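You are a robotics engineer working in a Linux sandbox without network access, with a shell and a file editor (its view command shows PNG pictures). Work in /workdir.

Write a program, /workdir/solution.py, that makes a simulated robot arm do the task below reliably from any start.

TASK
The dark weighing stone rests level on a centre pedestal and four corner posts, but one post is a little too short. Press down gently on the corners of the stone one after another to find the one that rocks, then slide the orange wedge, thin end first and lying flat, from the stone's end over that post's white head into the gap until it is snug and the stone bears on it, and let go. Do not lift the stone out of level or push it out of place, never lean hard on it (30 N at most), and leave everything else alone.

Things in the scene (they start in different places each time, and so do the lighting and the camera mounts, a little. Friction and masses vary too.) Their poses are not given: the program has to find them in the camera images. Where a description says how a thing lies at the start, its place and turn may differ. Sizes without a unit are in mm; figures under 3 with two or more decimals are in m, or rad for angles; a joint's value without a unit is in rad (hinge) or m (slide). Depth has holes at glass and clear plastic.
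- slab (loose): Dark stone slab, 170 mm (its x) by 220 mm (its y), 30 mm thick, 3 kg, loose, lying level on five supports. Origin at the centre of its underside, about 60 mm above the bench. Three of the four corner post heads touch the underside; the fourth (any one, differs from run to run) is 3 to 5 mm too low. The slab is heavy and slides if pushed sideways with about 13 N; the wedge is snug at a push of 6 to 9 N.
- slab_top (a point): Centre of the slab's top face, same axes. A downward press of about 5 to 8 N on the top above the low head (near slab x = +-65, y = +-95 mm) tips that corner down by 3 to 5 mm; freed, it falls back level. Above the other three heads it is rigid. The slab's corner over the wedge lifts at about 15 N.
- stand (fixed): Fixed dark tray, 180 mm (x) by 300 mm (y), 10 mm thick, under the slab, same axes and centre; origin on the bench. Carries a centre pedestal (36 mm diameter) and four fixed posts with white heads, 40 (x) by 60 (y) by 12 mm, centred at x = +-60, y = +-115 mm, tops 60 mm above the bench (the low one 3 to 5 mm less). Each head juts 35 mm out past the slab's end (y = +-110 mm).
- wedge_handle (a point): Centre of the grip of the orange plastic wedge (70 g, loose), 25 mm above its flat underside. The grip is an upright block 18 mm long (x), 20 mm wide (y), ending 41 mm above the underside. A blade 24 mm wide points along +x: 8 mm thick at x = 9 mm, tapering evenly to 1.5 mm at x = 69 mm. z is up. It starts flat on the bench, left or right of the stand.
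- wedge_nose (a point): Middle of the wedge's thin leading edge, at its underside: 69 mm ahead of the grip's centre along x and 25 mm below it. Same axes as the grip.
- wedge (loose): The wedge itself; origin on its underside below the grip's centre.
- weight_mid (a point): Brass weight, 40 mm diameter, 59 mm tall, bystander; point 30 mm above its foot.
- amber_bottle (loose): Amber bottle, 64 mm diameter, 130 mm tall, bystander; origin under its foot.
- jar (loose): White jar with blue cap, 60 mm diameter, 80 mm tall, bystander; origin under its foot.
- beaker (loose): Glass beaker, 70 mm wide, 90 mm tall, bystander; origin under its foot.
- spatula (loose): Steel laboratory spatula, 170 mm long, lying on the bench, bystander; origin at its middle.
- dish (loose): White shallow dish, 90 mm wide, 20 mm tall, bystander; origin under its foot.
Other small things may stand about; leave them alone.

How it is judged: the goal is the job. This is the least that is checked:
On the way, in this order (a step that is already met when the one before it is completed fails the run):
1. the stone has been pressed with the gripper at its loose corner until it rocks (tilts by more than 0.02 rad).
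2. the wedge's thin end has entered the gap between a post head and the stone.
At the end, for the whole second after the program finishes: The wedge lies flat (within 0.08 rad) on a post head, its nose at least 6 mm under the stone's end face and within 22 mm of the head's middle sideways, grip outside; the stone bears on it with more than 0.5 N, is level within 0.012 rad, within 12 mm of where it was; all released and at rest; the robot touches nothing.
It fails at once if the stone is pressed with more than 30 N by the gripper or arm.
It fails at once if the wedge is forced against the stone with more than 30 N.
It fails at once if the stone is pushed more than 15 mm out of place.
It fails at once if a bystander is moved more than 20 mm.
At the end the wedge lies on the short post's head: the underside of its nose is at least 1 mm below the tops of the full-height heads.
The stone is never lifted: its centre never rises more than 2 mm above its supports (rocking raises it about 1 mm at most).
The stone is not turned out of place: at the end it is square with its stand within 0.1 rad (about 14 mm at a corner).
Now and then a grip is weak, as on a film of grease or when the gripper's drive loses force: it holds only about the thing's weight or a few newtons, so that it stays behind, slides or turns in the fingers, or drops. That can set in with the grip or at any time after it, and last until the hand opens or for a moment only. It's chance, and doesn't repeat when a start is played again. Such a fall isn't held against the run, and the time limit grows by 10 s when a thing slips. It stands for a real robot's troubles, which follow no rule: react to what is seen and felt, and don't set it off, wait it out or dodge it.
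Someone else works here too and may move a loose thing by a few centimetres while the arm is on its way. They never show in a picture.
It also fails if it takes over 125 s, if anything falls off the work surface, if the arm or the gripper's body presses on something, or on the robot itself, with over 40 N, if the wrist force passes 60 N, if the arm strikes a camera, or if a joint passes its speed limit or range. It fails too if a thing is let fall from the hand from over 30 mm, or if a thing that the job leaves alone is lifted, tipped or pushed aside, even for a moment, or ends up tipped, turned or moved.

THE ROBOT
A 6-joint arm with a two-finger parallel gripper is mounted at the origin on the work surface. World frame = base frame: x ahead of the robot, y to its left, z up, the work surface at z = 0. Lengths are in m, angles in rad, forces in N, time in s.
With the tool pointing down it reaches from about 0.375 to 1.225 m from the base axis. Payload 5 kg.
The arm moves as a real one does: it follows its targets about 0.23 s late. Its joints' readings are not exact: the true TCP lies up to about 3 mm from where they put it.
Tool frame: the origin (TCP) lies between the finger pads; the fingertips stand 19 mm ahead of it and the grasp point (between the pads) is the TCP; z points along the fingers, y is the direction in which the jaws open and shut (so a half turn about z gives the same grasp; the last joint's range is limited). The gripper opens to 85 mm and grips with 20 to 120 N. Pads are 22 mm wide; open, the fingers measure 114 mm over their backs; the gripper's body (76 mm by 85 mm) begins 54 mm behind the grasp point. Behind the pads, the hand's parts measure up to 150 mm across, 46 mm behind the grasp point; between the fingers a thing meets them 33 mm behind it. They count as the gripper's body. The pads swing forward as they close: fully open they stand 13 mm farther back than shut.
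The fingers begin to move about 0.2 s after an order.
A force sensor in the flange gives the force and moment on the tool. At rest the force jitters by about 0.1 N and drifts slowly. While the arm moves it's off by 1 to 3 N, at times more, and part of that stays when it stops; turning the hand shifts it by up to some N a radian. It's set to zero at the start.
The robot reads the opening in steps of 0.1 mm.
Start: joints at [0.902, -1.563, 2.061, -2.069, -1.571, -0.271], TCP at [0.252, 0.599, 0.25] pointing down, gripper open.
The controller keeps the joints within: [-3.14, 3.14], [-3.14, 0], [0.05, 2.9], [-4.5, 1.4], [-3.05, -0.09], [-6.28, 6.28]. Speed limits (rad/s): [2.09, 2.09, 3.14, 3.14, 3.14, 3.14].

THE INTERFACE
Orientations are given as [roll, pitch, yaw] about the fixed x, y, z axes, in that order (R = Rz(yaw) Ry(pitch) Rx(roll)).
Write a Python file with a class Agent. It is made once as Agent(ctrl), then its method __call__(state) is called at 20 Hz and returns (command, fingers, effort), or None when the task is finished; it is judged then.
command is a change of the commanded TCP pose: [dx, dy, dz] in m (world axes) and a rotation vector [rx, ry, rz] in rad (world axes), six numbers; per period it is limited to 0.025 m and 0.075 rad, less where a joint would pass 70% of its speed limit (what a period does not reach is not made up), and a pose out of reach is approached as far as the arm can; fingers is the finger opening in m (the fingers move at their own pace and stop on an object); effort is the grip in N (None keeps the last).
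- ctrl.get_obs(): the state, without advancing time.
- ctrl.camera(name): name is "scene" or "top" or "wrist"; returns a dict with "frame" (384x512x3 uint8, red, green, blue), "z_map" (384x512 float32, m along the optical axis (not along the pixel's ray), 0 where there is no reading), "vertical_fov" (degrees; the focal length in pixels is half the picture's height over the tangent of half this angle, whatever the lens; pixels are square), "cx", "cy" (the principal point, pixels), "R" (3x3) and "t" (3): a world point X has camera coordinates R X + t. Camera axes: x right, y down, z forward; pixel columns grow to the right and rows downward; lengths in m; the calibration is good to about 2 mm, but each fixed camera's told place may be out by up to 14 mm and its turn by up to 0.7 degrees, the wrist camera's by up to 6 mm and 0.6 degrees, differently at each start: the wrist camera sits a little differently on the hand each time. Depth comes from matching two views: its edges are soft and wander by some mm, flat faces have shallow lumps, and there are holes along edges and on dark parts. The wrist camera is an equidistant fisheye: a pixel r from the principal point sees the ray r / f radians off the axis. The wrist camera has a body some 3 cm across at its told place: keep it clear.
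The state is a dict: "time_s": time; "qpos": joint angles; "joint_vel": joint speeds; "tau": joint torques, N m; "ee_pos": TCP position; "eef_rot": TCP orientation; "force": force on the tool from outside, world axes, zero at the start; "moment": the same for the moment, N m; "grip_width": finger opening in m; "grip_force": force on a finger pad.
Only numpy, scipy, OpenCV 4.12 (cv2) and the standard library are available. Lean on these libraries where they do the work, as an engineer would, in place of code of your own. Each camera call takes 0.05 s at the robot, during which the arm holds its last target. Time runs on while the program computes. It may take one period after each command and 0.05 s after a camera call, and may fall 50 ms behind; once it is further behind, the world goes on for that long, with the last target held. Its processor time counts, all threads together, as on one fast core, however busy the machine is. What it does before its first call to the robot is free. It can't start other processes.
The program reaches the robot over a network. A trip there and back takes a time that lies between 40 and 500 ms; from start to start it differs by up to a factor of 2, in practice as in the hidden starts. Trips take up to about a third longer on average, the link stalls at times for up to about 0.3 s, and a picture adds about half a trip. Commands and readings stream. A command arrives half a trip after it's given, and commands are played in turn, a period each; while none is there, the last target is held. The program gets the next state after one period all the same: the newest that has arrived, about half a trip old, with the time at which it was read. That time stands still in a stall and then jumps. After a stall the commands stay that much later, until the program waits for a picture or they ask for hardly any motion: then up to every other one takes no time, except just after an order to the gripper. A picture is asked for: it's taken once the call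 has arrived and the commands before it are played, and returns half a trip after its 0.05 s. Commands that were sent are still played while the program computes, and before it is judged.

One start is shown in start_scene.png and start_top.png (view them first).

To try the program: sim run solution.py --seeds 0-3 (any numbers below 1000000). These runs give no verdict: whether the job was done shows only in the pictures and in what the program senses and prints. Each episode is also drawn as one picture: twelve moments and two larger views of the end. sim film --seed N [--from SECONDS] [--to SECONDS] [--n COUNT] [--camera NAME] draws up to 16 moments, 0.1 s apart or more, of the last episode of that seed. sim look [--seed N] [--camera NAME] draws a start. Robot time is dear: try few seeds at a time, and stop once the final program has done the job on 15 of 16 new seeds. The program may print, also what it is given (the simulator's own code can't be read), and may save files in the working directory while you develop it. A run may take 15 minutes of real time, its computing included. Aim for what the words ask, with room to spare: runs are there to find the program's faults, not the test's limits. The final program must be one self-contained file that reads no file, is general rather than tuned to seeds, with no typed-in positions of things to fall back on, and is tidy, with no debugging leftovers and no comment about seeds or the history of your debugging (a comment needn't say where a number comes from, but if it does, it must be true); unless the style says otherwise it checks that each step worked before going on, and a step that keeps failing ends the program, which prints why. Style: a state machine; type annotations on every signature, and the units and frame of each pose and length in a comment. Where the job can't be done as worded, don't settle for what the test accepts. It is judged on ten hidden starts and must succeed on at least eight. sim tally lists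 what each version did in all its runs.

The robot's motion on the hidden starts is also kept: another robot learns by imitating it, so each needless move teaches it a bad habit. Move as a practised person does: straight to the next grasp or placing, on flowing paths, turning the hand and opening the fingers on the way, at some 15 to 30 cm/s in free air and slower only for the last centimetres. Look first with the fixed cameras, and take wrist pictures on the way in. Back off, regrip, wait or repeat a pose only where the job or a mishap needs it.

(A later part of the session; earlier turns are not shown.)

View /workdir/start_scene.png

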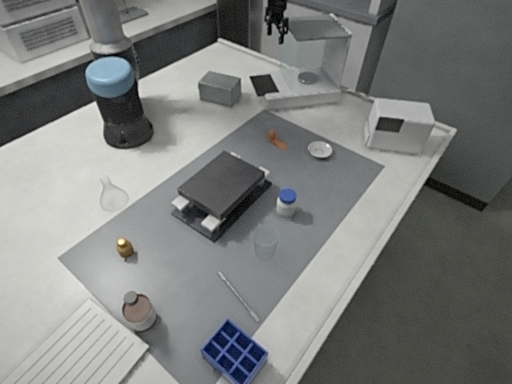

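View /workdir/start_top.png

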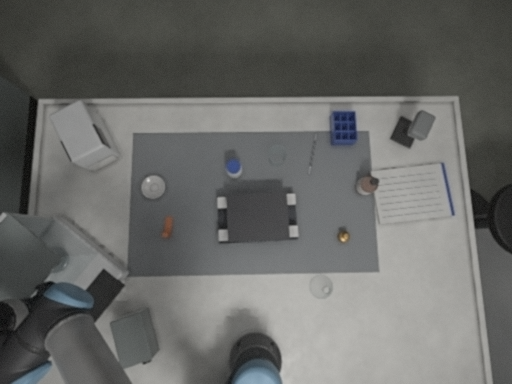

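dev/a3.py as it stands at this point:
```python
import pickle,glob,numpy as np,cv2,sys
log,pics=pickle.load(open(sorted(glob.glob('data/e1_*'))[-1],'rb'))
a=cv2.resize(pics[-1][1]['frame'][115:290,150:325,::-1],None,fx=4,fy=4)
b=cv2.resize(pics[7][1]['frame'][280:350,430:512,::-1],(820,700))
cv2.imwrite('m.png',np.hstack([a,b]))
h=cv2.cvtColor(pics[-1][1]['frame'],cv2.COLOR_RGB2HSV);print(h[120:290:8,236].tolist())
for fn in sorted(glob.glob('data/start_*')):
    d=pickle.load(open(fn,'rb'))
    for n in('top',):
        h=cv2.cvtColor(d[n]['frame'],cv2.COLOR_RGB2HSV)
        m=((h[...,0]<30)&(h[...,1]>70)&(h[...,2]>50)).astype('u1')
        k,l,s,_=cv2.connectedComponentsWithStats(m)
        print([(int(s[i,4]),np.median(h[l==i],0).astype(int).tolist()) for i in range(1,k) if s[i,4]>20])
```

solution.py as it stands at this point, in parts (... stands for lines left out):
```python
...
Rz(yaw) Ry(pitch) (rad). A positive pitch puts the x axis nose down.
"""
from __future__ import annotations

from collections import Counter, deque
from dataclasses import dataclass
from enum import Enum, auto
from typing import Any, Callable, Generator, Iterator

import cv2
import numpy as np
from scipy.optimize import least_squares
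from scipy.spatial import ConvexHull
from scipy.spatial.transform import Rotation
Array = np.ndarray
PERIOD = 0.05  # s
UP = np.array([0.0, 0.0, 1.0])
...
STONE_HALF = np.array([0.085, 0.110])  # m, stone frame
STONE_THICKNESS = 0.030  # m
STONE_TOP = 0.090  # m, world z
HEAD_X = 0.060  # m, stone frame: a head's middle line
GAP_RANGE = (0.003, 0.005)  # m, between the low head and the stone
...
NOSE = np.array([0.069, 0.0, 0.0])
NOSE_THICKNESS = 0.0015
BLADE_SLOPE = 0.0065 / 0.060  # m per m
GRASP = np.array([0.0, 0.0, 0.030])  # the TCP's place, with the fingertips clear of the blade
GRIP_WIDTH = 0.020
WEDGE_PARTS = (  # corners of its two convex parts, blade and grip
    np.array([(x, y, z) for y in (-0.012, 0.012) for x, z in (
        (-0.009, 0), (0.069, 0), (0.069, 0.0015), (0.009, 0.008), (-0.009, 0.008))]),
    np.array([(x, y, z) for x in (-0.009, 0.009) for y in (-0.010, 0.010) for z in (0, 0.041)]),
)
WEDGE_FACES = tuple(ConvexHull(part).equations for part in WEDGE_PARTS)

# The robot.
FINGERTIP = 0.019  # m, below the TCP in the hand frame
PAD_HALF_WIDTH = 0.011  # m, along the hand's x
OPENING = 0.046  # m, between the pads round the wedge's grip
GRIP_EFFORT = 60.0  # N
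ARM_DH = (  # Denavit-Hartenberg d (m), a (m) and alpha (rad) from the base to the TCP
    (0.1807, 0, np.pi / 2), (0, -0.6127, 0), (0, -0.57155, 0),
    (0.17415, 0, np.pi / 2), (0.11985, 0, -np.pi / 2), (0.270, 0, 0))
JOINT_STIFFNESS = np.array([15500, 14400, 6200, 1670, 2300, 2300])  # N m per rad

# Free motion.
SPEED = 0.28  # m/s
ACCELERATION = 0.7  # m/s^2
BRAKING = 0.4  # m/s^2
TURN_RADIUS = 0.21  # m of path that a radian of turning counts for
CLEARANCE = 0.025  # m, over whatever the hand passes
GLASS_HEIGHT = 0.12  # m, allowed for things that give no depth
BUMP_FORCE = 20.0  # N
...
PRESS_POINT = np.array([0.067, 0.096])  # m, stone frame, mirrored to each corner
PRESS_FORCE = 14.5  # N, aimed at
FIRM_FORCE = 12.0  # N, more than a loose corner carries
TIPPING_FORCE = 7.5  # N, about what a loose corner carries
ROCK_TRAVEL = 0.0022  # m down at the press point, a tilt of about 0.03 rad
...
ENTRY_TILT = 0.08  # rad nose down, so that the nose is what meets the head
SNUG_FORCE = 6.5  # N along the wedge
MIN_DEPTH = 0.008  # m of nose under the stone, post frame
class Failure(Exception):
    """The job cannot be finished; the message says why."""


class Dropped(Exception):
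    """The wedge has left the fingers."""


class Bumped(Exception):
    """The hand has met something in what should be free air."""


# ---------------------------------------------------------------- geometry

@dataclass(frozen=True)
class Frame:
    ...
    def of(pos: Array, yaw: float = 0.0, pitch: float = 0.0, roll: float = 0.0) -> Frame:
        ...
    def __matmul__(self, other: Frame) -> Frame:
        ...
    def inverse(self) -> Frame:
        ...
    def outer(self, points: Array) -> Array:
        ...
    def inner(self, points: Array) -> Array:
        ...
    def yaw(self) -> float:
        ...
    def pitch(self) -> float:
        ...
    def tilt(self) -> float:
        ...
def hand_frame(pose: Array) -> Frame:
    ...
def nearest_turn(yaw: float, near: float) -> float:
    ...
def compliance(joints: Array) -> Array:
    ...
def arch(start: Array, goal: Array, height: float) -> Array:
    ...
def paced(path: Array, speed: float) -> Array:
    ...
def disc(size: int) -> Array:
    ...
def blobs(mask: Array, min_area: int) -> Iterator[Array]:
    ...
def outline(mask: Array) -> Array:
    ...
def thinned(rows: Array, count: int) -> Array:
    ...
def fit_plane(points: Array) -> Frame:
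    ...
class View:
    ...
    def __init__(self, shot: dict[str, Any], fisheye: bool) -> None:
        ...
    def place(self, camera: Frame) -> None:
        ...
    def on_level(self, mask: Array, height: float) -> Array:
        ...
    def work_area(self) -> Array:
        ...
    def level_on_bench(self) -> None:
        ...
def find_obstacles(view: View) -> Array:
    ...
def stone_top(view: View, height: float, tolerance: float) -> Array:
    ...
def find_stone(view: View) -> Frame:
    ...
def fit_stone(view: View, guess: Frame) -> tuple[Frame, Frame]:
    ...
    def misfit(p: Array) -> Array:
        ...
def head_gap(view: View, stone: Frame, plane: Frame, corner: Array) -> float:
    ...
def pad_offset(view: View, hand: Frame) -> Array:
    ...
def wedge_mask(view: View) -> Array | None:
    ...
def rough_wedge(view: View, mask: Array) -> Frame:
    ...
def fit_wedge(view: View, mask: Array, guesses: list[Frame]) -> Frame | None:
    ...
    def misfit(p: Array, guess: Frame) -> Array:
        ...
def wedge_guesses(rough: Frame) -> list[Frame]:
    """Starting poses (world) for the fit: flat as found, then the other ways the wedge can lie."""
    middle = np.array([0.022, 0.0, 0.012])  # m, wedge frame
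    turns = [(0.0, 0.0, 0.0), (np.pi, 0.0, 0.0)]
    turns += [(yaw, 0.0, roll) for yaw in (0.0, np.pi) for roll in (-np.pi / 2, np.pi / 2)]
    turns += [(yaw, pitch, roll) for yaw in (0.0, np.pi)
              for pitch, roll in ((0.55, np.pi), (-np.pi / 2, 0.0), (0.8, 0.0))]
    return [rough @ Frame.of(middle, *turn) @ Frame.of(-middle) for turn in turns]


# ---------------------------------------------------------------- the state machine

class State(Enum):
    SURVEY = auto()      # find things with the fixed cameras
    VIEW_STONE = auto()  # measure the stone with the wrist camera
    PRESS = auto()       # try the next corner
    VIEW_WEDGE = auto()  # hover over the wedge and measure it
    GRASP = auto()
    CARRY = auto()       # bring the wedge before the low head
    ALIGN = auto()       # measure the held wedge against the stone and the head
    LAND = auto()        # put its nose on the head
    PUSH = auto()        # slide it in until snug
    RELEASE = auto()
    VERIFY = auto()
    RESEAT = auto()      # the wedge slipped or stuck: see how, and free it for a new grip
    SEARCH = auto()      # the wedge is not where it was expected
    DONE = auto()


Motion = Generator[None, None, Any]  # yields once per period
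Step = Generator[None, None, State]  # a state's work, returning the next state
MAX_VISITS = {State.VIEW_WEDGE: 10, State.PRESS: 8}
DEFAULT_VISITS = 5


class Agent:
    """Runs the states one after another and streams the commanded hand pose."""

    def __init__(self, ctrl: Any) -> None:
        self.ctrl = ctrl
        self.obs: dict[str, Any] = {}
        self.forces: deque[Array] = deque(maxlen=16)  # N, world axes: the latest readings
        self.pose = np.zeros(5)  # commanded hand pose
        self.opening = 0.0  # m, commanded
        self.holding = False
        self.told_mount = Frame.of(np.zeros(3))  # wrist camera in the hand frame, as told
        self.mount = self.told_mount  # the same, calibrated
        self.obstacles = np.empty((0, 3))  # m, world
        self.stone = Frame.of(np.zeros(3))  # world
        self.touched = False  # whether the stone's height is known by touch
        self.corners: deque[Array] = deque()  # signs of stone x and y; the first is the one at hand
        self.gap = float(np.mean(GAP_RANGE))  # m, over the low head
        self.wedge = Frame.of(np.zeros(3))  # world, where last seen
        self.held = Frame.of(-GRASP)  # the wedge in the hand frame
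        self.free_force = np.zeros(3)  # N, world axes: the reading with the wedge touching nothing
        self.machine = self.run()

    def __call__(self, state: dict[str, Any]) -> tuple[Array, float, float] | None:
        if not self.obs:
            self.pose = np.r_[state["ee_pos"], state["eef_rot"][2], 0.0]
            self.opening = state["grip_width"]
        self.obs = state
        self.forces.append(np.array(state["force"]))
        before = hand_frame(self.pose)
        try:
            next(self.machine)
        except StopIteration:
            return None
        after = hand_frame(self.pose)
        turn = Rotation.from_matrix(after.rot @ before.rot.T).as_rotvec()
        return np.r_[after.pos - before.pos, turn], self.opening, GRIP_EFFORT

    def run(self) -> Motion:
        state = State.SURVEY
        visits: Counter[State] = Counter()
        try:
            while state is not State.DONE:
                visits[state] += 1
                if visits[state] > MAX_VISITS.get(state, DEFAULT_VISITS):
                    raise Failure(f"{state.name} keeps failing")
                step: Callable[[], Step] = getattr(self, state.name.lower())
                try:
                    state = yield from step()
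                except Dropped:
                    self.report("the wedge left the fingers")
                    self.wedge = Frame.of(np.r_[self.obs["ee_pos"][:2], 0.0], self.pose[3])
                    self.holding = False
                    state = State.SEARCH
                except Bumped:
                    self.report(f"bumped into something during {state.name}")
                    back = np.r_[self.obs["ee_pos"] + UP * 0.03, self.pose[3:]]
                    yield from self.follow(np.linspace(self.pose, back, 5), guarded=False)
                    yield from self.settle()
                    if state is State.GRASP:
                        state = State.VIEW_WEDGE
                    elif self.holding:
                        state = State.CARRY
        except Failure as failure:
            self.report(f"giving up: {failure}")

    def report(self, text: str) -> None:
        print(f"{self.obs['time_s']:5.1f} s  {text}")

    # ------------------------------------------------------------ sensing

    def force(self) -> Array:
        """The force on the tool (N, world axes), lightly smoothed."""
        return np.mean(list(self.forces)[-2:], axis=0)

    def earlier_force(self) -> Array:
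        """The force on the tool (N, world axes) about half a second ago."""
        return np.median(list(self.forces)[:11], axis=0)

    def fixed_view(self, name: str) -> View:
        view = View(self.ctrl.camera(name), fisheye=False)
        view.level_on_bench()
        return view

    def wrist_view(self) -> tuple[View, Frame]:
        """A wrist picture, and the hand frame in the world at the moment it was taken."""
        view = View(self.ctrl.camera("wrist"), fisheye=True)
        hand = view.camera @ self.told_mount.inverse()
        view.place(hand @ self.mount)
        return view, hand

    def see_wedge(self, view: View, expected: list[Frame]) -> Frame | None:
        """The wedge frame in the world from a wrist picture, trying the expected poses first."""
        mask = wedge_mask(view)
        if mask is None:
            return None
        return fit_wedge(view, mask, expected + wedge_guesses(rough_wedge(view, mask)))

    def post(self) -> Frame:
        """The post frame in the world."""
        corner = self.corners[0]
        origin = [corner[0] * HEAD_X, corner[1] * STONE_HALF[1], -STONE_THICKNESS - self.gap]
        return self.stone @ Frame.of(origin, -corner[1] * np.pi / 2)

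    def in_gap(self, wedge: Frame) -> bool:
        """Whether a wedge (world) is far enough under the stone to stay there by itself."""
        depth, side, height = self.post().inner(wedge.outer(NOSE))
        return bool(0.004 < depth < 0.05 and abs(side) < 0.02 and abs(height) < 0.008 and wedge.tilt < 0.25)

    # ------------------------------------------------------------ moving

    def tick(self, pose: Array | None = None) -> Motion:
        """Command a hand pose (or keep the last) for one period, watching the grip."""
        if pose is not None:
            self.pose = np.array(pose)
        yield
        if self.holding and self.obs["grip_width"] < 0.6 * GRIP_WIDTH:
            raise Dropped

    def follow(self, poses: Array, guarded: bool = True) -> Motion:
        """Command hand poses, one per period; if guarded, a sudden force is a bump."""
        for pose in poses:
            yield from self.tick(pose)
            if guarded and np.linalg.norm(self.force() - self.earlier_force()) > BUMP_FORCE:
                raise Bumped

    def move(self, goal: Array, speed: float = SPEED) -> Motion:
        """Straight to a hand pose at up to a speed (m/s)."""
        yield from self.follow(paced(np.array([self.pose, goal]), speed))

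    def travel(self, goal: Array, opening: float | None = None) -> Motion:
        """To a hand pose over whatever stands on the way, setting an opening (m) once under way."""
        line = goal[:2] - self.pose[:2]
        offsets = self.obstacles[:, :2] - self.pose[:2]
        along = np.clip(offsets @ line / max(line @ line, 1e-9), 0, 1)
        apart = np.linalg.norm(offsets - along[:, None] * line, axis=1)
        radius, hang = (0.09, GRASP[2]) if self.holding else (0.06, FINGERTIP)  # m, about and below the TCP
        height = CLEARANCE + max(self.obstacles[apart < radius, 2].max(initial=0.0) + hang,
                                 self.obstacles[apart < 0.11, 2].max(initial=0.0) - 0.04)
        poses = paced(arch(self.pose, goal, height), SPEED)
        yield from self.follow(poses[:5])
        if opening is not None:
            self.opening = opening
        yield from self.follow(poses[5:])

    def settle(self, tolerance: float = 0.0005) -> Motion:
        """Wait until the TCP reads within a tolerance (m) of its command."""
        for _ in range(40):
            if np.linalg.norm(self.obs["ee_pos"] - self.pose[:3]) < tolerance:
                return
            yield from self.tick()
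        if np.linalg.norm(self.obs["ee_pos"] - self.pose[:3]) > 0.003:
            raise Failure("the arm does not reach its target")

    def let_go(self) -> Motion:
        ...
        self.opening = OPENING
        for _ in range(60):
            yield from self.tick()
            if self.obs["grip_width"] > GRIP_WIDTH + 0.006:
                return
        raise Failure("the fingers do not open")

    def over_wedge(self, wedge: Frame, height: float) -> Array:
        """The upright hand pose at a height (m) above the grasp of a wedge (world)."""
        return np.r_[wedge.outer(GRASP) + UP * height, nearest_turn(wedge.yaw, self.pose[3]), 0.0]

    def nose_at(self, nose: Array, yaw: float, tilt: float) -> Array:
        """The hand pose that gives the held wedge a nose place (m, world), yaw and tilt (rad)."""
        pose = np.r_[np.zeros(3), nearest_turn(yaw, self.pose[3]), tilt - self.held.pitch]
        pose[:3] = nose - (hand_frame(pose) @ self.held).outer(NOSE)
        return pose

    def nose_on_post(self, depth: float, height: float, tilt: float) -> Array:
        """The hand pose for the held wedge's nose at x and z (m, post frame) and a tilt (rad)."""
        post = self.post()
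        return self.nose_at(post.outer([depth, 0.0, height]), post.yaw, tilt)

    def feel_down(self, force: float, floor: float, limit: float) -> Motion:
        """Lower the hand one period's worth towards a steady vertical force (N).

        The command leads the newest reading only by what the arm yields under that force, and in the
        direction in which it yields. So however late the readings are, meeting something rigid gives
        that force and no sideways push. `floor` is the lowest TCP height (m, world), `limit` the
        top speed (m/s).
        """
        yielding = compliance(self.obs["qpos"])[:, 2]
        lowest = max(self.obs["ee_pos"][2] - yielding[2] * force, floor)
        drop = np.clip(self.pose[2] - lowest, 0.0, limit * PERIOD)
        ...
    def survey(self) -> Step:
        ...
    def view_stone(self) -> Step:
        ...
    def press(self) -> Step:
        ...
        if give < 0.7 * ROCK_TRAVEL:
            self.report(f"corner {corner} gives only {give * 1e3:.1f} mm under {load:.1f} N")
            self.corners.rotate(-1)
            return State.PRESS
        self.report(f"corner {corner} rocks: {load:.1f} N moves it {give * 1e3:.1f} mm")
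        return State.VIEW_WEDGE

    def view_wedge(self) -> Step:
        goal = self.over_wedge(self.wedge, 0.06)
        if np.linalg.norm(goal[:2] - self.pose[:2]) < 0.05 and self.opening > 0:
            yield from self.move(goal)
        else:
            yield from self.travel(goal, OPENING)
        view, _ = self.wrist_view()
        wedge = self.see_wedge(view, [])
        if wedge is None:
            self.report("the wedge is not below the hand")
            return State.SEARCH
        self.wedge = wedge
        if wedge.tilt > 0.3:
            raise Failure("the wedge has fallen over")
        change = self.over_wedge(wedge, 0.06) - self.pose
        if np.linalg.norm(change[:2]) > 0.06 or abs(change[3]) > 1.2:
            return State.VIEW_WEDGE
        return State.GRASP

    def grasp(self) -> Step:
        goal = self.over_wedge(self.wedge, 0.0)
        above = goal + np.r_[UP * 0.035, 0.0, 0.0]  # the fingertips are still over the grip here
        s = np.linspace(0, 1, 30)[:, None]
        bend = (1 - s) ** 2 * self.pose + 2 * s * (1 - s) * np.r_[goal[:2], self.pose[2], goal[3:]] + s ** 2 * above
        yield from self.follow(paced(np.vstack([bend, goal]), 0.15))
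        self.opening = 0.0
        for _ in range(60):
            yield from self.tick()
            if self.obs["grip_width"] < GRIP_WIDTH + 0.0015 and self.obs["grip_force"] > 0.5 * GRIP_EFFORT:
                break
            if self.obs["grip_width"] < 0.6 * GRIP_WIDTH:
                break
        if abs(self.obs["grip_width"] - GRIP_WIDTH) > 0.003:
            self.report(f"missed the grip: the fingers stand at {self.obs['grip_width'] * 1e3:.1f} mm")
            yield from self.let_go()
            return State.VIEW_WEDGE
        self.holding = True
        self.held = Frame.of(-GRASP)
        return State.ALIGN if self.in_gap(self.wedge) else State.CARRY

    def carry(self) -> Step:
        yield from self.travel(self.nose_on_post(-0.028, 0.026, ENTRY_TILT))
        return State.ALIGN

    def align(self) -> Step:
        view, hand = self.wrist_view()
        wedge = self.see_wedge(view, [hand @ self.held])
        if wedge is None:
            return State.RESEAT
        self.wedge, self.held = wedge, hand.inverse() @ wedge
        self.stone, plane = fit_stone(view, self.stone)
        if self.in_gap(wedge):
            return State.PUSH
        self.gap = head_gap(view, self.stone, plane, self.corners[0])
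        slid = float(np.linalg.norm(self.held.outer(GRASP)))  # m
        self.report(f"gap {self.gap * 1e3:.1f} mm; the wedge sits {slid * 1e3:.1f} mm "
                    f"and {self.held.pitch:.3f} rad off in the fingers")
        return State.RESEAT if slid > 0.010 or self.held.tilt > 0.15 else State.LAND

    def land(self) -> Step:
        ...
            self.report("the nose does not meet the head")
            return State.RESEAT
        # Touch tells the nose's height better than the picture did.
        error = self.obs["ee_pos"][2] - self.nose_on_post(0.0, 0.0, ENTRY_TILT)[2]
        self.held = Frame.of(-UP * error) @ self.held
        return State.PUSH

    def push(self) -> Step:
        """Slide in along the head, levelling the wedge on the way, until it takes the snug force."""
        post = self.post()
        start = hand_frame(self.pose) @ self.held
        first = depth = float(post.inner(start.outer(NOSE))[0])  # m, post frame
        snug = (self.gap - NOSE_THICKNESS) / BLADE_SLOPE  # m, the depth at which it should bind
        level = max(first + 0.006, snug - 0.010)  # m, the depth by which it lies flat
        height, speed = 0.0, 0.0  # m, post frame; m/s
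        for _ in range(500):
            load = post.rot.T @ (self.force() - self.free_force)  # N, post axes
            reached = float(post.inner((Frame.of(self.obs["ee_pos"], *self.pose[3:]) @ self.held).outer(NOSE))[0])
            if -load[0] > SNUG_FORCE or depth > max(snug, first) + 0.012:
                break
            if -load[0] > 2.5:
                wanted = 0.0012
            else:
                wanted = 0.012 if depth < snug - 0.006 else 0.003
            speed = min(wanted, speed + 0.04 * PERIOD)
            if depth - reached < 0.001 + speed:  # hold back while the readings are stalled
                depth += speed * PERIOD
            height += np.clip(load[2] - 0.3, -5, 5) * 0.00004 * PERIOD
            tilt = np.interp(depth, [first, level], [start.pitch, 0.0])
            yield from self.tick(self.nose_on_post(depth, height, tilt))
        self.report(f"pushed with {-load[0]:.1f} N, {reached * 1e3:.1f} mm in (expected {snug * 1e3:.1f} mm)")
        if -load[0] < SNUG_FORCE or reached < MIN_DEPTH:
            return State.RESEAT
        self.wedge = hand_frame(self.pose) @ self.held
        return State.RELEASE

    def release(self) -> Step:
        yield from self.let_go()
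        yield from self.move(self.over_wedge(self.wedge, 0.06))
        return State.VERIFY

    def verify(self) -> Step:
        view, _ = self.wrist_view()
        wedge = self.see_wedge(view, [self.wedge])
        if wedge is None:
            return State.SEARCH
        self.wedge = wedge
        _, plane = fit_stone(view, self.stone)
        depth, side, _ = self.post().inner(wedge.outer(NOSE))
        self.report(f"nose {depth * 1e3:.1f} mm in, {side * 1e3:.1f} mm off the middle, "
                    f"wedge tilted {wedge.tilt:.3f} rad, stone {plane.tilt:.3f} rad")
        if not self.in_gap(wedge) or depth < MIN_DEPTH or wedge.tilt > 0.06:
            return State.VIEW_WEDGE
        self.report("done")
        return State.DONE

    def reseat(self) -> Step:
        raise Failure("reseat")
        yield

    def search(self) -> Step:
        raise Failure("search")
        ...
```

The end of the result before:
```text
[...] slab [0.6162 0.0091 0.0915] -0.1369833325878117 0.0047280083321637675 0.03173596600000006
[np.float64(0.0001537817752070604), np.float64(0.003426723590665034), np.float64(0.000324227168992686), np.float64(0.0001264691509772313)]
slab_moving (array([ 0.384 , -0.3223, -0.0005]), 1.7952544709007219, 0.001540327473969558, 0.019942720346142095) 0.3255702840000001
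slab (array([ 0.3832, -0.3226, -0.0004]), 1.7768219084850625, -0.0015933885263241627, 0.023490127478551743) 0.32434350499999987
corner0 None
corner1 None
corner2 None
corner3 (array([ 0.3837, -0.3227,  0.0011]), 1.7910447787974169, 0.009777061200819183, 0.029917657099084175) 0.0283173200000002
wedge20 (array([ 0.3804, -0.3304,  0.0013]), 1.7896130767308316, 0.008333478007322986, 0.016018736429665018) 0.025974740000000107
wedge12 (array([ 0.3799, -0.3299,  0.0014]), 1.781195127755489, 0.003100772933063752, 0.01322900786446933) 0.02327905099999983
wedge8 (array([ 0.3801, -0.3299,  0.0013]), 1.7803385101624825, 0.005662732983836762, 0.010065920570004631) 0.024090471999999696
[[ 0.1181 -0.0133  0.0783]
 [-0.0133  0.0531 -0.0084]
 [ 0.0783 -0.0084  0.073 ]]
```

```bash
cd /workdir; cat > dev/wrap.py <<'E'

import pickle, time as _time, os
_Base = Agent
class _Ctrl:
    def __init__(s, c, a): s.c, s.a = c, a
    def get_obs(s): return s.c.get_obs()
    def camera(s, n):
        r = s.c.camera(n); s.a.pics.append((s.a.tag, n, r, s.a.obs['time_s'])); return r
class Agent(_Base):
    def __init__(s, ctrl):
        s.log=[]; s.pics=[]; s.tag=''; s.lines=[]
        super().__init__(_Ctrl(ctrl, s))
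        for st in State:
            n=st.name.lower()
            if hasattr(s,n):
                def mk(f,n):
                    def g():
                        s.tag=n
                        return (yield from f())
                    return g
                setattr(s,n,mk(getattr(s,n),n))
    def report(s,t):
        s.lines.append(t); super().report(t)
    def run(s):
        yield from super().run()
        if CHECK and s.lines[-1]=='done':
            s.tag='check'
            yield from _Base.grasp(s)
            for _ in range(16): yield
            f0=s.earlier_force(); post=s.post(); peak=0
            for i in range(60):
                s.pose=s.pose-np.r_[post.rot[:,0]*.0001*(i<45),0,0]; yield
                peak=max(peak,post.rot[:,0]@(s.force()-f0))
            print('pull-out force %.1f N'%peak)
    def __call__(s, st):
        r = super().__call__(st)
        s.log.append((s.tag, s.pose.copy(), st, s.opening, s.free_force.copy(), s.post() if s.corners else None, s.held))
        if r is None:
            L=[(a,b,c,d,e,None if f is None else (f.rot,f.pos),(h.rot,h.pos)) for a,b,c,d,e,f,h in s.log]
            fn=f"/workdir/data/r_{_time.time_ns()}.pkl"
            pickle.dump((L,s.pics,s.lines,(s.mount.rot,s.mount.pos),(s.told_mount.rot,s.told_mount.pos)),open(fn,"wb"))
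            print(fn[-23:], 'mount', ((s.mount.pos-s.told_mount.pos)*1e3).round(1), 'stone z %.1f'%(s.stone.pos[2]*1e3))
            pk={}
            for i,l in enumerate(s.log):
                if i and l[0]!=s.log[i-1][0] or i==0: f0=l[2]['force']; pk.setdefault(l[0],0)
                pk[l[0]]=max(pk[l[0]],round(float(np.linalg.norm(l[2]['force']-f0)),1))
            print(pk)
        return r
E
cat > dev/go.sh <<'E'
cd /workdir; (cat solution.py; echo "CHECK=${CHECK:-0}"; cat dev/wrap.py; [ -n "$EXTRA" ] && cat $EXTRA) > dev/_w.py; sim run dev/_w.py --seeds $1
E
CHECK=1 bash dev/go.sh 1-2
```

```text
seed 1: stopped at 24.56 s: the program stopped with an error, or used up its computing time (24.56 s)
  peaks (forces smoothed over 0.04 s; joint_speed as a share of its limit): {'wrist_N': 23.86, 'joint_speed': 0.43}
  printed:
    Traceback (most recent call last):
      File "/workdir/dev/_w.py", line 892, in __call__
        r = super().__call__(st)
      File "/workdir/dev/_w.py", line 476, in __call__
        next(self.machine)
        ~~~~^^^^^^^^^^^^^^
      File "/workdir/dev/_w.py", line 881, in run
        yield from super().run()
      File "/workdir/dev/_w.py", line 493, in run
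        state = yield from step()
                ^^^^^^^^^^^^^^^^^
      File "/workdir/dev/_w.py", line 875, in g
        return (yield from f())
                ^^^^^^^^^^^^^^
    TypeError: 'State' object is not iterable
      9.1 s  corner [-1.  1.] is firm: 12.1 N moves it 0.2 mm
     13.6 s  corner [1. 1.] rocks: 6.8 N moves it 2.1 mm
     18.8 s  bumped into something during CARRY
     23.9 s  gap 3.3 mm; the wedge sits 0.8 mm and 0.012 rad off in the fingers
seed 2: stopped at 25.22 s: the program stopped with an error, or used up its computing time (25.22 s, 0.05 s of it while the program computed)
  peaks (forces smoothed over 0.04 s; joint_speed as a share of its limit): {'wrist_N': 38.79, 'joint_speed': 0.38}; upsets: ['wedge was moved 19 mm at 17.5 s']
  printed:
    Traceback (most recent call last):
      File "/workdir/dev/_w.py", line 892, in __call__
        r = super().__call__(st)
      File "/workdir/dev/_w.py", line 476, in __call__
        next(self.machine)
        ~~~~^^^^^^^^^^^^^^
      File "/workdir/dev/_w.py", line 881, in run
        yield from super().run()
      File "/workdir/dev/_w.py", line 493, in run
        state = yield from step()
                ^^^^^^^^^^^^^^^^^
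      File "/workdir/dev/_w.py", line 875, in g
        return (yield from f())
                ^^^^^^^^^^^^^^
    TypeError: 'State' object is not iterable
     10.0 s  corner [-1. -1.] is firm: 12.1 N moves it 0.1 mm
     15.4 s  corner [ 1. -1.] rocks: 6.8 N moves it 2.1 mm
     20.2 s  bumped into something during CARRY
     24.6 s  gap 4.5 mm; the wedge sits 1.1 mm and 0.001 rad off in the fingers
seed 1 drawn, picture: /workdir/pics/film_19_1.png
seed 2 drawn, picture: /workdir/pics/film_19_2.png
2 run
```

```bash
cd /workdir; python3 - <<'E'
s=open('solution.py').read()
s=s.replace('''                step: Callable[[], Step] = getattr(self, state.name.lower())
                try:
                    state = yield from step()
''','''                try:
                    step: Step | State = getattr(self, state.name.lower())()
                    state = step if isinstance(step, State) else (yield from step)
''').replace("Any, Callable, ","Any, ").replace("def align(self) -> Step","def align(self) -> State").replace("def verify(self) -> Step","def verify(self) -> State")
open('solution.py','w').write(s)
s=open('dev/wrap.py').read()
s=s.replace("return (yield from f())","return f()")
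s=s.replace('''        yield from super().run()
''','''        try: yield from super().run()
        except Exception:
            import traceback; print(traceback.format_exc()); return
''')
open('dev/wrap.py','w').write(s)
E
cat > dev/show.py <<'E'
import pickle,glob,sys,numpy as np
sys.path.insert(0,'.')
from solution import *
np.set_printoptions(precision=2,suppress=True,linewidth=170,floatmode='fixed')
fn=sys.argv[1]; fn=sorted(glob.glob('data/r_*'))[int(fn)] if len(fn)<5 else glob.glob(f'data/r_*{fn}*')[0]
L,pics,lines,_,_=pickle.load(open(fn,'rb'));print(lines)
tags=sys.argv[2].split(',');step=int(sys.argv[3]) if len(sys.argv)>3 else 1
t0,t1=(float(sys.argv[4]),float(sys.argv[5])) if len(sys.argv)>4 else (0,999)
for i,(tag,p,st,op,ff,post,held) in enumerate(L):
    if tag in tags and i%step==0 and t0<=st['time_s']<=t1:
        if tag in('land','push','release','check','reseat'):
            post=Frame(*post);held=Frame(*held)
            c=post.inner((hand_frame(p)@held).outer(NOSE));m=post.inner((Frame.of(st['ee_pos'],st['eef_rot'][2],st['eef_rot'][1])@held).outer(NOSE))
            print(tag,'%.2f'%st['time_s'],c*1e3,m*1e3,'%.3f'%p[4],post.rot.T@(st['force']-ff),'w %.1f f %.0f'%(st['grip_width']*1e3,st['grip_force']))
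        else: print(tag,'%.2f'%st['time_s'],p[:3]*1e3,(st['ee_pos']-p[:3])*1e3,st['force'],'w %.1f f %.0f'%(st['grip_width']*1e3,st['grip_force']),op)
E
CHECK=1 bash dev/go.sh 2; python3 dev/show.py -1 grasp,carry 1 18.5 21.5;  python3 dev/show.py -1 land,push,release,check 3
```

```text
seed 2: ran (23.38 s)
  peaks (forces smoothed over 0.04 s; joint_speed as a share of its limit): {'wrist_N': 31.52, 'joint_speed': 0.36}; upsets: ['wedge was moved 19 mm at 17.4 s']
  printed:
      9.9 s  corner [-1. -1.] is firm: 12.0 N moves it 0.1 mm
     15.3 s  corner [ 1. -1.] rocks: 6.7 N moves it 2.1 mm
     20.1 s  bumped into something during CARRY
     21.8 s  the wedge left the fingers
     21.8 s  giving up: search
    1799214375615892595.pkl mount [ 5.1 -0.1  1.2] stone z 91.7
    {'survey': 0, 'view_stone': 4.5, 'press': 13.4, 'view_wedge': 9.2, 'grasp': 3.1, 'carry': 29.3, 'search': 0}
seed 2 drawn, picture: /workdir/pics/film_20_2.png
1 run
['corner [-1. -1.] is firm: 12.0 N moves it 0.1 mm', 'corner [ 1. -1.] rocks: 6.7 N moves it 2.1 mm', 'bumped into something during CARRY', 'the wedge left the fingers', 'giving up: search']
grasp 18.52 [369.90 255.81  89.10] [-6.64  2.75  2.26] [-1.29 -0.52 -0.40] w 46.0 f 0 0.046
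grasp 18.57 [374.66 253.61  86.86] [-11.43   5.07   4.02] [-1.38 -0.74 -0.16] w 46.0 f 0 0.046
grasp 18.62 [378.83 251.69  82.45] [-15.61   7.08   8.08] [-1.32 -1.25  0.16] w 46.0 f 0 0.046
grasp 18.66 [381.46 250.47  76.07] [-18.26   8.33  14.32] [-1.45 -1.12  0.19] w 46.0 f 0 0.046
grasp 18.72 [382.47 250.01  68.88] [-19.27   8.83  21.36] [-1.32 -1.11  0.11] w 46.0 f 0 0.046
grasp 18.77 [382.54 249.98  61.58] [-19.33   8.88  28.56] [-1.53 -0.83  0.18] w 46.0 f 0 0.046
grasp 18.82 [382.54 249.98  54.52] [-19.20   8.80  35.57] [-1.30 -0.98  0.20] w 46.0 f 0 0.046
grasp 18.87 [382.54 249.98  48.36] [-18.86   8.66  41.67] [-1.37 -0.86  0.17] w 46.0 f 0 0.046
grasp 18.92 [382.54 249.98  43.17] [-18.04   8.30  46.75] [-2.06 -0.66  0.13] w 46.0 f 0 0.046
grasp 18.97 [382.54 249.98  38.91] [-16.46   7.59  50.61] [-1.99 -0.09 -0.12] w 46.0 f 0 0.046
grasp 18.97 [382.54 249.98  35.57] [-16.46   7.59  53.96] [-1.99 -0.09 -0.12] w 46.0 f 0 0.046
grasp 18.97 [382.54 249.98  33.29] [-16.46   7.59  56.23] [-1.99 -0.09 -0.12] w 46.0 f 0 0.046
grasp 18.97 [382.54 249.98  32.29] [-16.46   7.59  57.23] [-1.99 -0.09 -0.12] w 46.0 f 0 0.046
grasp 19.18 [382.54 249.98  31.30] [-5.24  2.76 47.67] [-1.46 -0.73  0.45] w 46.0 f 0 0.046
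grasp 19.23 [382.54 249.98  31.30] [-3.42  1.94 42.41] [-0.79 -1.76  1.09] w 46.0 f 0 0.0
grasp 19.27 [382.54 249.98  31.30] [-2.41  1.40 37.97] [-1.24 -2.27 -0.09] w 46.0 f 0 0.0
grasp 19.32 [382.54 249.98  31.30] [-1.65  0.91 33.48] [-1.02 -1.27 -0.34] w 46.0 f 0 0.0
grasp 19.37 [382.54 249.98  31.30] [-1.12  0.59 30.06] [-1.27 -1.13 -0.09] w 46.0 f 0 0.0
grasp 19.43 [382.54 249.98  31.30] [-0.58  0.39 26.26] [-1.45 -1.27 -0.70] w 46.0 f 0 0.0
grasp 19.45 [382.54 249.98  31.30] [-0.41  0.33 24.47] [-1.35 -0.74 -0.05] w 46.0 f 0 0.0
grasp 19.52 [382.54 249.98  31.30] [-0.10  0.20 18.66] [-1.52 -1.57  0.05] w 46.0 f 0 0.0
grasp 19.57 [382.54 249.98  31.30] [-0.03  0.14 15.39] [-1.41 -1.34 -0.31] w 46.0 f 0 0.0
grasp 19.62 [382.54 249.98  31.30] [ 0.00  0.08 11.18] [-1.29 -1.80 -0.73] w 46.0 f 0 0.0
grasp 19.68 [382.54 249.98  31.30] [-0.01  0.05  8.15] [-1.26 -1.58 -0.16] w 46.0 f 0 0.0
grasp 19.72 [382.54 249.98  31.30] [-0.03  0.03  6.07] [-1.36 -2.19 -0.03] w 46.0 f 0 0.0
grasp 19.77 [382.54 249.98  31.30] [-0.04  0.01  4.15] [-0.91 -1.22  0.21] w 46.0 f 0 0.0
grasp 19.82 [382.54 249.98  31.30] [-0.04 -0.00  2.63] [-1.15 -1.17  0.09] w 46.0 f 0 0.0
grasp 19.85 [382.54 249.98  31.30] [-0.04 -0.00  2.14] [-1.65 -1.66 -0.20] w 44.6 f 0 0.0
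grasp 19.92 [382.54 249.98  31.30] [-0.04 -0.01  1.21] [-1.63 -1.01 -0.31] w 35.2 f 0 0.0
grasp 19.95 [382.54 249.98  31.30] [-0.03 -0.01  0.91] [-0.84 -1.04 -0.45] w 30.2 f 0 0.0
grasp 20.01 [382.54 249.98  31.30] [-0.03 -0.00  0.54] [-1.42 -1.32 -0.25] w 21.4 f 0 0.0
carry 20.07 [382.54 249.98  32.62] [ 0.21  0.06 -0.77] [-12.05  -3.85  25.38] w 19.1 f 59 0.0
carry 20.11 [382.54 249.98  32.62] [ 0.25  0.07 -0.78] [-12.98  -4.06  26.95] w 19.1 f 59 0.0
carry 20.17 [382.60 249.99  39.92] [ 0.25  0.07 -8.09] [-13.80  -4.65  29.07] w 19.1 f 60 0.0
carry 20.23 [382.67 250.01  47.23] [  0.19   0.06 -15.48] [-1.82 -0.93  5.31] w 19.0 f 60 0.0
carry 20.27 [382.73 250.03  54.53] [  0.14   0.04 -22.87] [-2.18 -1.05  5.56] w 19.0 f 60 0.0
carry 20.32 [382.79 250.04  61.84] [ -0.06  -0.02 -30.34] [-0.96 -1.11  0.43] w 19.8 f 7 0.0
carry 20.37 [382.79 250.04  61.84] [ -0.14  -0.03 -30.42] [-1.63 -1.09 -0.15] w 20.0 f 3 0.0
carry 20.43 [382.79 250.04  61.84] [ -0.20  -0.05 -30.49] [-1.39 -0.99  0.18] w 20.0 f 2 0.0
carry 20.47 [382.79 250.04  61.84] [ -0.22  -0.05 -30.49] [-1.34 -0.82 -0.63] w 20.0 f 2 0.0
carry 20.52 [382.79 250.04  61.84] [ -0.28  -0.07 -30.34] [-1.64 -1.24 -0.67] w 20.0 f 2 0.0
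carry 20.57 [382.79 250.04  61.84] [ -0.31  -0.08 -29.83] [-1.55 -0.94 -1.78] w 20.0 f 2 0.0
carry 20.62 [382.79 250.04  61.84] [ -0.37  -0.10 -28.64] [-1.29 -0.35 -1.59] w 20.0 f 2 0.0
carry 20.67 [382.79 250.04  61.84] [ -0.38  -0.10 -25.88] [-0.86 -0.42 -1.17] w 20.0 f 2 0.0
carry 20.72 [382.79 250.04  61.84] [ -0.29  -0.08 -21.81] [-0.96 -0.35 -1.50] w 20.0 f 2 0.0
carry 20.77 [382.79 250.04  61.84] [ -0.09  -0.03 -16.00] [-1.12 -0.50 -0.24] w 20.0 f 1 0.0
carry 20.82 [382.79 250.04  61.84] [  0.10   0.02 -12.09] [-2.07 -0.75  0.57] w 20.0 f 2 0.0
carry 20.87 [382.79 250.04  61.84] [ 0.23  0.05 -8.33] [-1.61 -2.47 -0.05] w 20.0 f 2 0.0
carry 20.93 [382.79 250.04  61.84] [ 0.24  0.06 -5.24] [-1.59 -1.03  0.55] w 19.8 f 2 0.0
carry 20.97 [382.79 250.04  61.84] [ 0.22  0.05 -3.72] [-0.82 -1.63  0.14] w 19.8 f 2 0.0
carry 21.02 [382.79 250.04  61.84] [ 0.17  0.04 -2.45] [-0.84 -0.43  0.03] w 19.8 f 2 0.0
carry 21.07 [382.79 250.04  61.84] [ 0.12  0.03 -1.61] [-1.35 -0.55 -0.34] w 19.8 f 2 0.0
carry 21.12 [382.79 250.04  61.84] [ 0.08  0.02 -0.98] [-1.35 -1.01 -0.39] w 19.7 f 2 0.0
carry 21.18 [382.79 250.04  61.84] [ 0.05  0.01 -0.64] [-1.56 -0.77 -0.38] w 19.6 f 2 0.0
carry 21.22 [382.79 250.04  63.15] [ 0.04  0.01 -1.76] [-1.61 -0.35 -0.51] w 19.5 f 2 0.0
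carry 21.27 [382.79 250.04  65.34] [ 0.22  0.06 -3.65] [-2.12  0.24 11.17] w 14.2 f 7 0.0
carry 21.32 [382.79 250.04  69.58] [ 0.50  0.13 -7.58] [-1.45 -0.12  5.25] w 13.2 f 3 0.0
carry 21.37 [382.79 250.04  75.59] [  0.43   0.11 -13.56] [-1.51 -0.20  4.23] w 13.2 f 3 0.0
carry 21.41 [382.79 250.04  83.32] [  0.39   0.10 -21.28] [-1.30 -0.47  4.12] w 13.2 f 3 0.0
carry 21.48 [382.79 250.04  92.76] [  0.36   0.10 -30.71] [-1.37 -0.16  3.86] w 13.2 f 3 0.0
['corner [-1. -1.] is firm: 12.0 N moves it 0.1 mm', 'corner [ 1. -1.] rocks: 6.7 N moves it 2.1 mm', 'bumped into something during CARRY', 'the wedge left the fingers', 'giving up: search']
```

```bash
cd /workdir; python3 - <<'E'
s=open('solution.py').read()
def rep(a,b):
    global s
    assert s.count(a)==1,(s.count(a),a)
    s=s.replace(a,b)
def between(a,b,new):
    global s
    i=s.index(a); j=s.index(b,i) if b else len(s)
    s=s[:i]+new+s[j:]
rep('''GRIP_EFFORT = 60.0  # N
''','''CLOSING_EFFORT = 20.0  # N: squeezing swings the pads forward, onto whatever the wedge lies on
CARRYING_EFFORT = 50.0  # N
WEAK_GRIP = 10.0  # N on a pad
HAND_BOXES = np.array([  # m, hand frame: centre and half sizes, with the fingers at OPENING
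    [(0, 0, 0.0), (0.012, 0.038, 0.019)],  # fingers
    [(0, 0, 0.027), (0.018, 0.052, 0.008)],  # inner links
    [(0, 0, 0.065), (0.020, 0.068, 0.030)],  # knuckles
    [(0, 0, 0.130), (0.038, 0.043, 0.076)],  # body
    [(0.067, -0.012, 0.123), (0.018, 0.018, 0.018)],  # camera
])
''')
rep('''class Bumped(''','''class Weakened(Exception):
    """The pads have lost their force on the wedge."""


class Bumped(''')
rep('''def arch(''','''def hand_room(pose: Array, obstacles: Array) -> float:
    """The least distance (m) from the hand at a hand pose to things standing up to these points (world)."""
    columns = np.vstack([obstacles * [1, 1, share] for share in (1.0, 0.8, 0.6, 0.4)])
    offsets = np.abs(hand_frame(pose).inner(columns)[:, None] - HAND_BOXES[:, 0]) - HAND_BOXES[:, 1]
    return float(offsets.max(axis=2).min())


def lowest_point(wedge: Frame) -> float:
    """The world height (m) of the lowest corner of a wedge (world)."""
    return float(wedge.outer(np.vstack(WEDGE_PARTS))[:, 2].min())


def arch(''')
rep('''    RESEAT = auto()      # the wedge slipped or stuck: see how, and free it for a new grip
''','''    INSPECT = auto()     # the wedge slipped or stuck: see how
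    SET_DOWN = auto()    # lay it flat for a new grip
''')
s=s.replace("State.RESEAT","State.INSPECT")
rep('''        self.holding = False
        self.told''','''        self.effort = CLOSING_EFFORT  # N, commanded
        self.holding = False
        self.weak_for = 0.0  # s since the pads lost their force
        self.told''')
rep("self.opening, GRIP_EFFORT","self.opening, self.effort")
rep('''        self.held = Frame.of(-GRASP)  #''','''        self.source = self.wedge  # world, where it was last picked up
        self.held = Frame.of(-GRASP)  #''')
between("                except Dropped:","        except Failure",'''                except Dropped:
                    self.report("the wedge left the fingers")
                    self.holding = False
                    state = State.SEARCH
                except Weakened:
                    self.report("the grip has gone weak")
                    state = State.INSPECT
                except Bumped:
                    self.report(f"bumped into something during {state.name}")
                    back = np.r_[self.obs["ee_pos"] + UP * 0.03, self.pose[3:]]
                    yield from self.follow(np.linspace(self.pose, back, 5), guarded=False)
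                    yield from self.settle()
                    if state is State.GRASP:
                        state = State.VIEW_WEDGE
                    elif self.holding:
                        state = State.INSPECT
''')
rep('''        if self.holding and self.obs["grip_width"] < 0.6 * GRIP_WIDTH:
            raise Dropped
''','''        if not self.holding:
            return
        if self.obs["grip_width"] < 0.7 * GRIP_WIDTH:
            raise Dropped
        if self.obs["ee_pos"][2] > self.source.pos[2] + GRASP[2] + 0.008 and self.lifting:
            self.effort = CARRYING_EFFORT
''')
between("        if self.obs[\"ee_pos\"][2] > self.source","    def follow",'''        self.weak_for = self.weak_for + PERIOD if self.obs["grip_force"] < WEAK_GRIP else 0.0
        if self.weak_for > 0.25 and self.state in (State.CARRY, State.LAND, State.PUSH):
            raise Weakened

''')
rep('''        self.machine = self.run()''','''        self.state = State.SURVEY
        self.machine = self.run()''')
i=s.index("    def run(self)");j=s.index("    def report")
body=s[i:j].replace("        state = State.SURVEY\n","")
import re
body=re.sub(r'(?<![\w.])state\b','self.state',body)
s=s[:i]+body+s[j:]
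between("    def travel(","        line =",'''    def travel(self, goal: Array) -> Motion:
        """To a hand pose over whatever stands on the way.

        Once the hand has lifted off, a held wedge is gripped firmly and empty fingers are opened.
        """
''')
between("        yield from self.follow(poses[:5])","    def settle",'''        yield from self.follow(poses[:5])
        if self.holding:
            self.effort = CARRYING_EFFORT
        else:
            self.opening = OPENING
        yield from self.follow(poses[5:])

''')
between("    def over_wedge","    def nose_at",'''    def over_wedge(self, wedge: Frame, height: float) -> Array:
        """The upright hand pose at a height (m) above the grasp of a wedge (world)."""
        return np.r_[wedge.outer(GRASP) + UP * height, nearest_turn(wedge.yaw, self.pose[3]), 0.0]

    def fallen_grasp(self, wedge: Frame) -> Array:
        """A leaning hand pose on a fallen wedge (world), from which pitching the hand rights it."""
        on_side = abs(wedge.rot[2, 1]) > 0.7
        jaws = wedge.rot[:, 0 if on_side else 1]
        options = []
        for half_turn in (-np.pi / 2, np.pi / 2):
            yaw = nearest_turn(np.arctan2(jaws[1], jaws[0]) + half_turn, self.pose[3])
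            towards_top = np.sign(wedge.rot[:2, 2] @ [np.cos(yaw), np.sin(yaw)])
            for lean in (0.8, 0.6, 0.45) if towards_top > 0 else (0.8,):  # keeps the camera off the stone
                place = wedge.outer([0.0, 0.0, 0.033])
                below = FINGERTIP * np.cos(lean) + PAD_HALF_WIDTH * np.sin(lean)  # m, TCP to lowest corner
                place[2] = max(place[2], lowest_point(wedge) + below + 0.002)
                options.append(np.r_[place, yaw, towards_top * lean])
        return max(options, key=lambda pose: min(hand_room(pose, self.obstacles), 0.015)
                   - 0.001 * abs(pose[3] - self.pose[3]))

''')
between("    def view_wedge","    def carry",'''    def view_wedge(self) -> Step:
        goal = self.over_wedge(self.wedge, 0.06)
        while hand_room(goal, self.obstacles) < 0.005 and goal[2] < 0.2:
            goal[2] += 0.01
        if np.linalg.norm(goal[:2] - self.pose[:2]) < 0.03 and self.opening > 0:
            yield from self.move(goal)
        else:
            yield from self.travel(goal)
        view, _ = self.wrist_view()
        wedge = self.see_wedge(view, [])
        if wedge is None:
            self.report("the wedge is not below the hand")
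            return State.SEARCH
        self.wedge = wedge
        return State.GRASP

    def grasp(self) -> Step:
        fallen = self.wedge.tilt > 0.3
        goal = self.fallen_grasp(self.wedge) if fallen else self.over_wedge(self.wedge, 0.0)
        if hand_room(goal, self.obstacles) < -0.008:
            raise Failure("there is no room for the hand round the wedge")
        if fallen:
            self.report("the wedge has fallen over")
            yield from self.follow(paced(arch(self.pose, goal, goal[2] + 0.10), 0.15))
        else:
            above = np.r_[goal[:2], self.pose[2], goal[3:]]
            s = np.linspace(0, 1, 30)[:, None]
            lined_up = goal + np.r_[UP * 0.035, 0.0, 0.0]  # the fingertips are still over the grip here
            bend = (1 - s) ** 2 * self.pose + 2 * s * (1 - s) * above + s ** 2 * lined_up
            yield from self.follow(paced(np.vstack([bend, goal]), 0.15))
        self.opening, self.effort = 0.0, CLOSING_EFFORT
        narrow_for = 0.0  # s
        for _ in range(60):
            yield from self.tick()
            if self.obs["grip_width"] > GRIP_WIDTH + 0.005:
                self.free_force = self.force()
                continue
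            narrow_for += PERIOD
            if self.obs["grip_force"] > WEAK_GRIP or narrow_for > 0.5:
                break
        width, force = self.obs["grip_width"], self.obs["grip_force"]
        if abs(width - GRIP_WIDTH) > 0.004 or force < WEAK_GRIP:
            self.report(f"poor grip: {width * 1e3:.1f} mm wide with {force:.0f} N")
            yield from self.let_go()
            return State.VIEW_WEDGE
        self.holding, self.weak_for = True, 0.0
        self.source, self.held = self.wedge, hand_frame(goal).inverse() @ self.wedge
        if fallen:
            return State.SET_DOWN
        return State.ALIGN if self.in_gap(self.wedge) else State.CARRY

''')
between("        slid = float(","    def land",'''        self.report(f"gap {self.gap * 1e3:.1f} mm; the wedge sits {np.linalg.norm(self.held.outer(GRASP)) * 1e3:.1f} mm "
                    f"and {self.held.pitch:.3f} rad off in the fingers")
        return State.LAND if self.well_held() else State.SET_DOWN

''')
rep('''    # ------------------------------------------------------------ moving
''','''    def well_held(self) -> bool:
        """Whether the grip is firm and the wedge sits near its proper place in the fingers."""
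        slid = np.linalg.norm(self.held.outer(GRASP))  # m
        return bool(slid < 0.008 and self.held.tilt < 0.12 and self.obs["grip_force"] > WEAK_GRIP)

    # ------------------------------------------------------------ moving
''')
between("    def push(","    def release",'''    def push(self) -> Step:
        """Slide in along the head, levelling the wedge on the way, until it takes the snug force."""
        post = self.post()
        start = Frame.of(self.obs["ee_pos"], *self.pose[3:]) @ self.held
        first, side, raised = post.inner(start.outer(NOSE))  # m, post frame
        snug = (self.gap - NOSE_THICKNESS) / BLADE_SLOPE  # m, the depth at which it should bind
        level = max(first + 0.004, snug - 0.010)  # m, the depth by which it lies flat
        depth, trim, speed = first, 0.0, 0.0  # commanded nose x and extra z (m, post frame); m/s
        for _ in range(500):
            load = post.rot.T @ (self.force() - self.free_force)  # N, post axes
            wedge = Frame.of(self.obs["ee_pos"], *self.pose[3:]) @ self.held
            reached = post.inner(wedge.outer(NOSE))[0]
            if -load[0] > SNUG_FORCE or depth > max(snug, first) + 0.012:
                break
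            if -load[0] > 2.5:
                wanted = 0.0012
            else:
                wanted = 0.012 if depth < snug - 0.006 else 0.003
            speed = min(wanted, speed + 0.04 * PERIOD)
            if depth - reached < 0.001 + speed:  # hold back while the readings are stalled
                depth += speed * PERIOD
            trim += np.clip(load[2] - 0.3, -5, 5) * 0.00004 * PERIOD
            left = np.interp(depth, [first, level], [1.0, 0.0])
            nose = post.outer([depth, side, raised * left + trim])
            yield from self.tick(self.nose_at(nose, start.yaw, start.pitch * left))
        self.report(f"pushed with {-load[0]:.1f} N, {reached * 1e3:.1f} mm in (expected {snug * 1e3:.1f} mm)")
        if -load[0] < SNUG_FORCE or reached < MIN_DEPTH:
            return State.INSPECT
        self.wedge = wedge
        return State.RELEASE

''')
between("    def reseat(",None,'''    def inspect(self) -> Step:
        view, hand = self.wrist_view()
        wedge = self.see_wedge(view, [hand @ self.held])
        yield from self.tick()
        if wedge is not None:
            self.wedge, self.held = wedge, hand.inverse() @ wedge
            if self.in_gap(wedge) or abs(lowest_point(wedge) - self.source.pos[2]) < 0.004 and wedge.tilt < 0.15 \\
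                    and np.linalg.norm(wedge.pos - self.source.pos) < 0.02:
                yield from self.let_go()
                return State.VIEW_WEDGE
        post = self.post()
        depth, side, height = post.inner((hand_frame(self.pose) @ self.held).outer(NOSE))
        if -0.015 < depth < 0.05 and abs(side) < 0.03 and height < 0.02:
            yield from self.move(self.pose - np.r_[post.rot[:, 0] * (depth + 0.015), 0.0, 0.0], 0.05)
        return State.CARRY if wedge is not None and self.well_held() else State.SET_DOWN

    def set_down(self) -> Step:
        """Lay the wedge flat, back where it came from if that is near, or else on the stone."""
        top = self.held.rot[:, 2]
        pitch = np.clip(-np.arctan2(top[0], top[2]), -1.15, 1.15)
        goal = np.r_[np.zeros(3), self.pose[3], pitch]
        place = self.stone.pos
        if (abs(pitch) < 0.2 and self.source.tilt < 0.1 and not self.in_gap(self.source)
                and np.linalg.norm((self.pose[:3] - self.source.pos)[:2]) < 0.08):
            place = self.source.pos
            goal[3] = nearest_turn(self.source.yaw, self.pose[3])
        laid = hand_frame(goal) @ self.held
        goal[:3] = place - np.r_[laid.pos[:2], lowest_point(laid) - 0.004]
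        goal[2] = max(goal[2], place[2] + FINGERTIP + 0.008)
        yield from self.travel(goal)
        yield from self.settle(0.002)
        yield from self.let_go()
        self.wedge = Frame.of(np.r_[(hand_frame(goal) @ self.held).pos[:2], place[2]], laid.yaw)
        return State.VIEW_WEDGE

    def search(self) -> Step:
        """Look for the wedge with each camera in turn, then again from higher up."""
        self.opening = OPENING
        yield from self.tick()
        for _ in range(2):
            wedge = self.see_wedge(self.wrist_view()[0], [])
            if wedge is not None and wedge.tilt < 0.3:
                self.wedge = wedge
                return State.VIEW_WEDGE
            for name in ("top", "scene"):
                if wedge is None:
                    view = self.fixed_view(name)
                    mask = wedge_mask(view)
                    wedge = None if mask is None else rough_wedge(view, mask)
            if wedge is not None:  # it may be standing on end, so hover higher
                self.wedge = Frame.of(np.r_[wedge.pos[:2], lowest_point(wedge) + 0.04], self.pose[3])
                return State.VIEW_WEDGE
            yield from self.move(np.r_[self.pose[:2], 0.28, self.pose[3], 0.0])
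        raise Failure("the wedge is nowhere to be seen")
''')
rep('''        """The hand pose for the held wedge's nose at x and z (m, post frame) and a tilt (rad)."""
        post = self.post()
        return self.nose_at(post.outer([depth, 0.0, height]), post.yaw, tilt)''','''        """The hand pose for the held wedge's nose at x and z (m, post frame), tilted for entry."""
        post = self.post()
        return self.nose_at(post.outer([depth, 0.0, height]), post.yaw, ENTRY_TILT)''')
rep("def nose_on_post(self, depth: float, height: float, tilt: float)","def nose_on_post(self, depth: float, height: float)")
s=re.sub(r'(nose_on_post\([^)]*), ENTRY_TILT\)',r'\1)',s)
open('solution.py','w').write(s)
E
cat > dev/room.py <<'E'
import pickle,glob,time,sys
sys.path.insert(0,'.')
from solution import *
for fn in sorted(glob.glob('data/start_*')):
    d=pickle.load(open(fn,'rb'))
    v=View(d['top'],False);v.level_on_bench();o=find_obstacles(v);w=rough_wedge(v,wedge_mask(v))
    o=o[np.linalg.norm(o[:,:2]-w.pos[:2],axis=1)>.03]
    print(w.pos.round(2),round(1e3*hand_room(np.r_[w.pos[:2],.03,w.yaw,0],o)))
E
python3 dev/room.py
```

```text
[ 0.38 -0.32 -0.  ] 98
[ 0.37  0.26 -0.  ] 139
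[ 0.58  0.32 -0.  ] 60
[0.52 0.27 0.  ] 89
[ 0.54 -0.2  -0.  ] 78
[ 0.5  -0.21 -0.  ] 86
[ 0.47 -0.37 -0.  ] 97
[ 0.53  0.37 -0.  ] 135
[ 0.42 -0.27 -0.  ] 33
[ 0.5  0.3 -0. ] 22
[ 0.42 -0.39 -0.01] 93
[ 0.48 -0.41 -0.  ] 61
[ 0.62 -0.34 -0.  ] 20
[ 0.6  -0.32 -0.  ] 29
[ 0.51 -0.37 -0.  ] 8
[ 0.44 -0.24 -0.  ] 70
```

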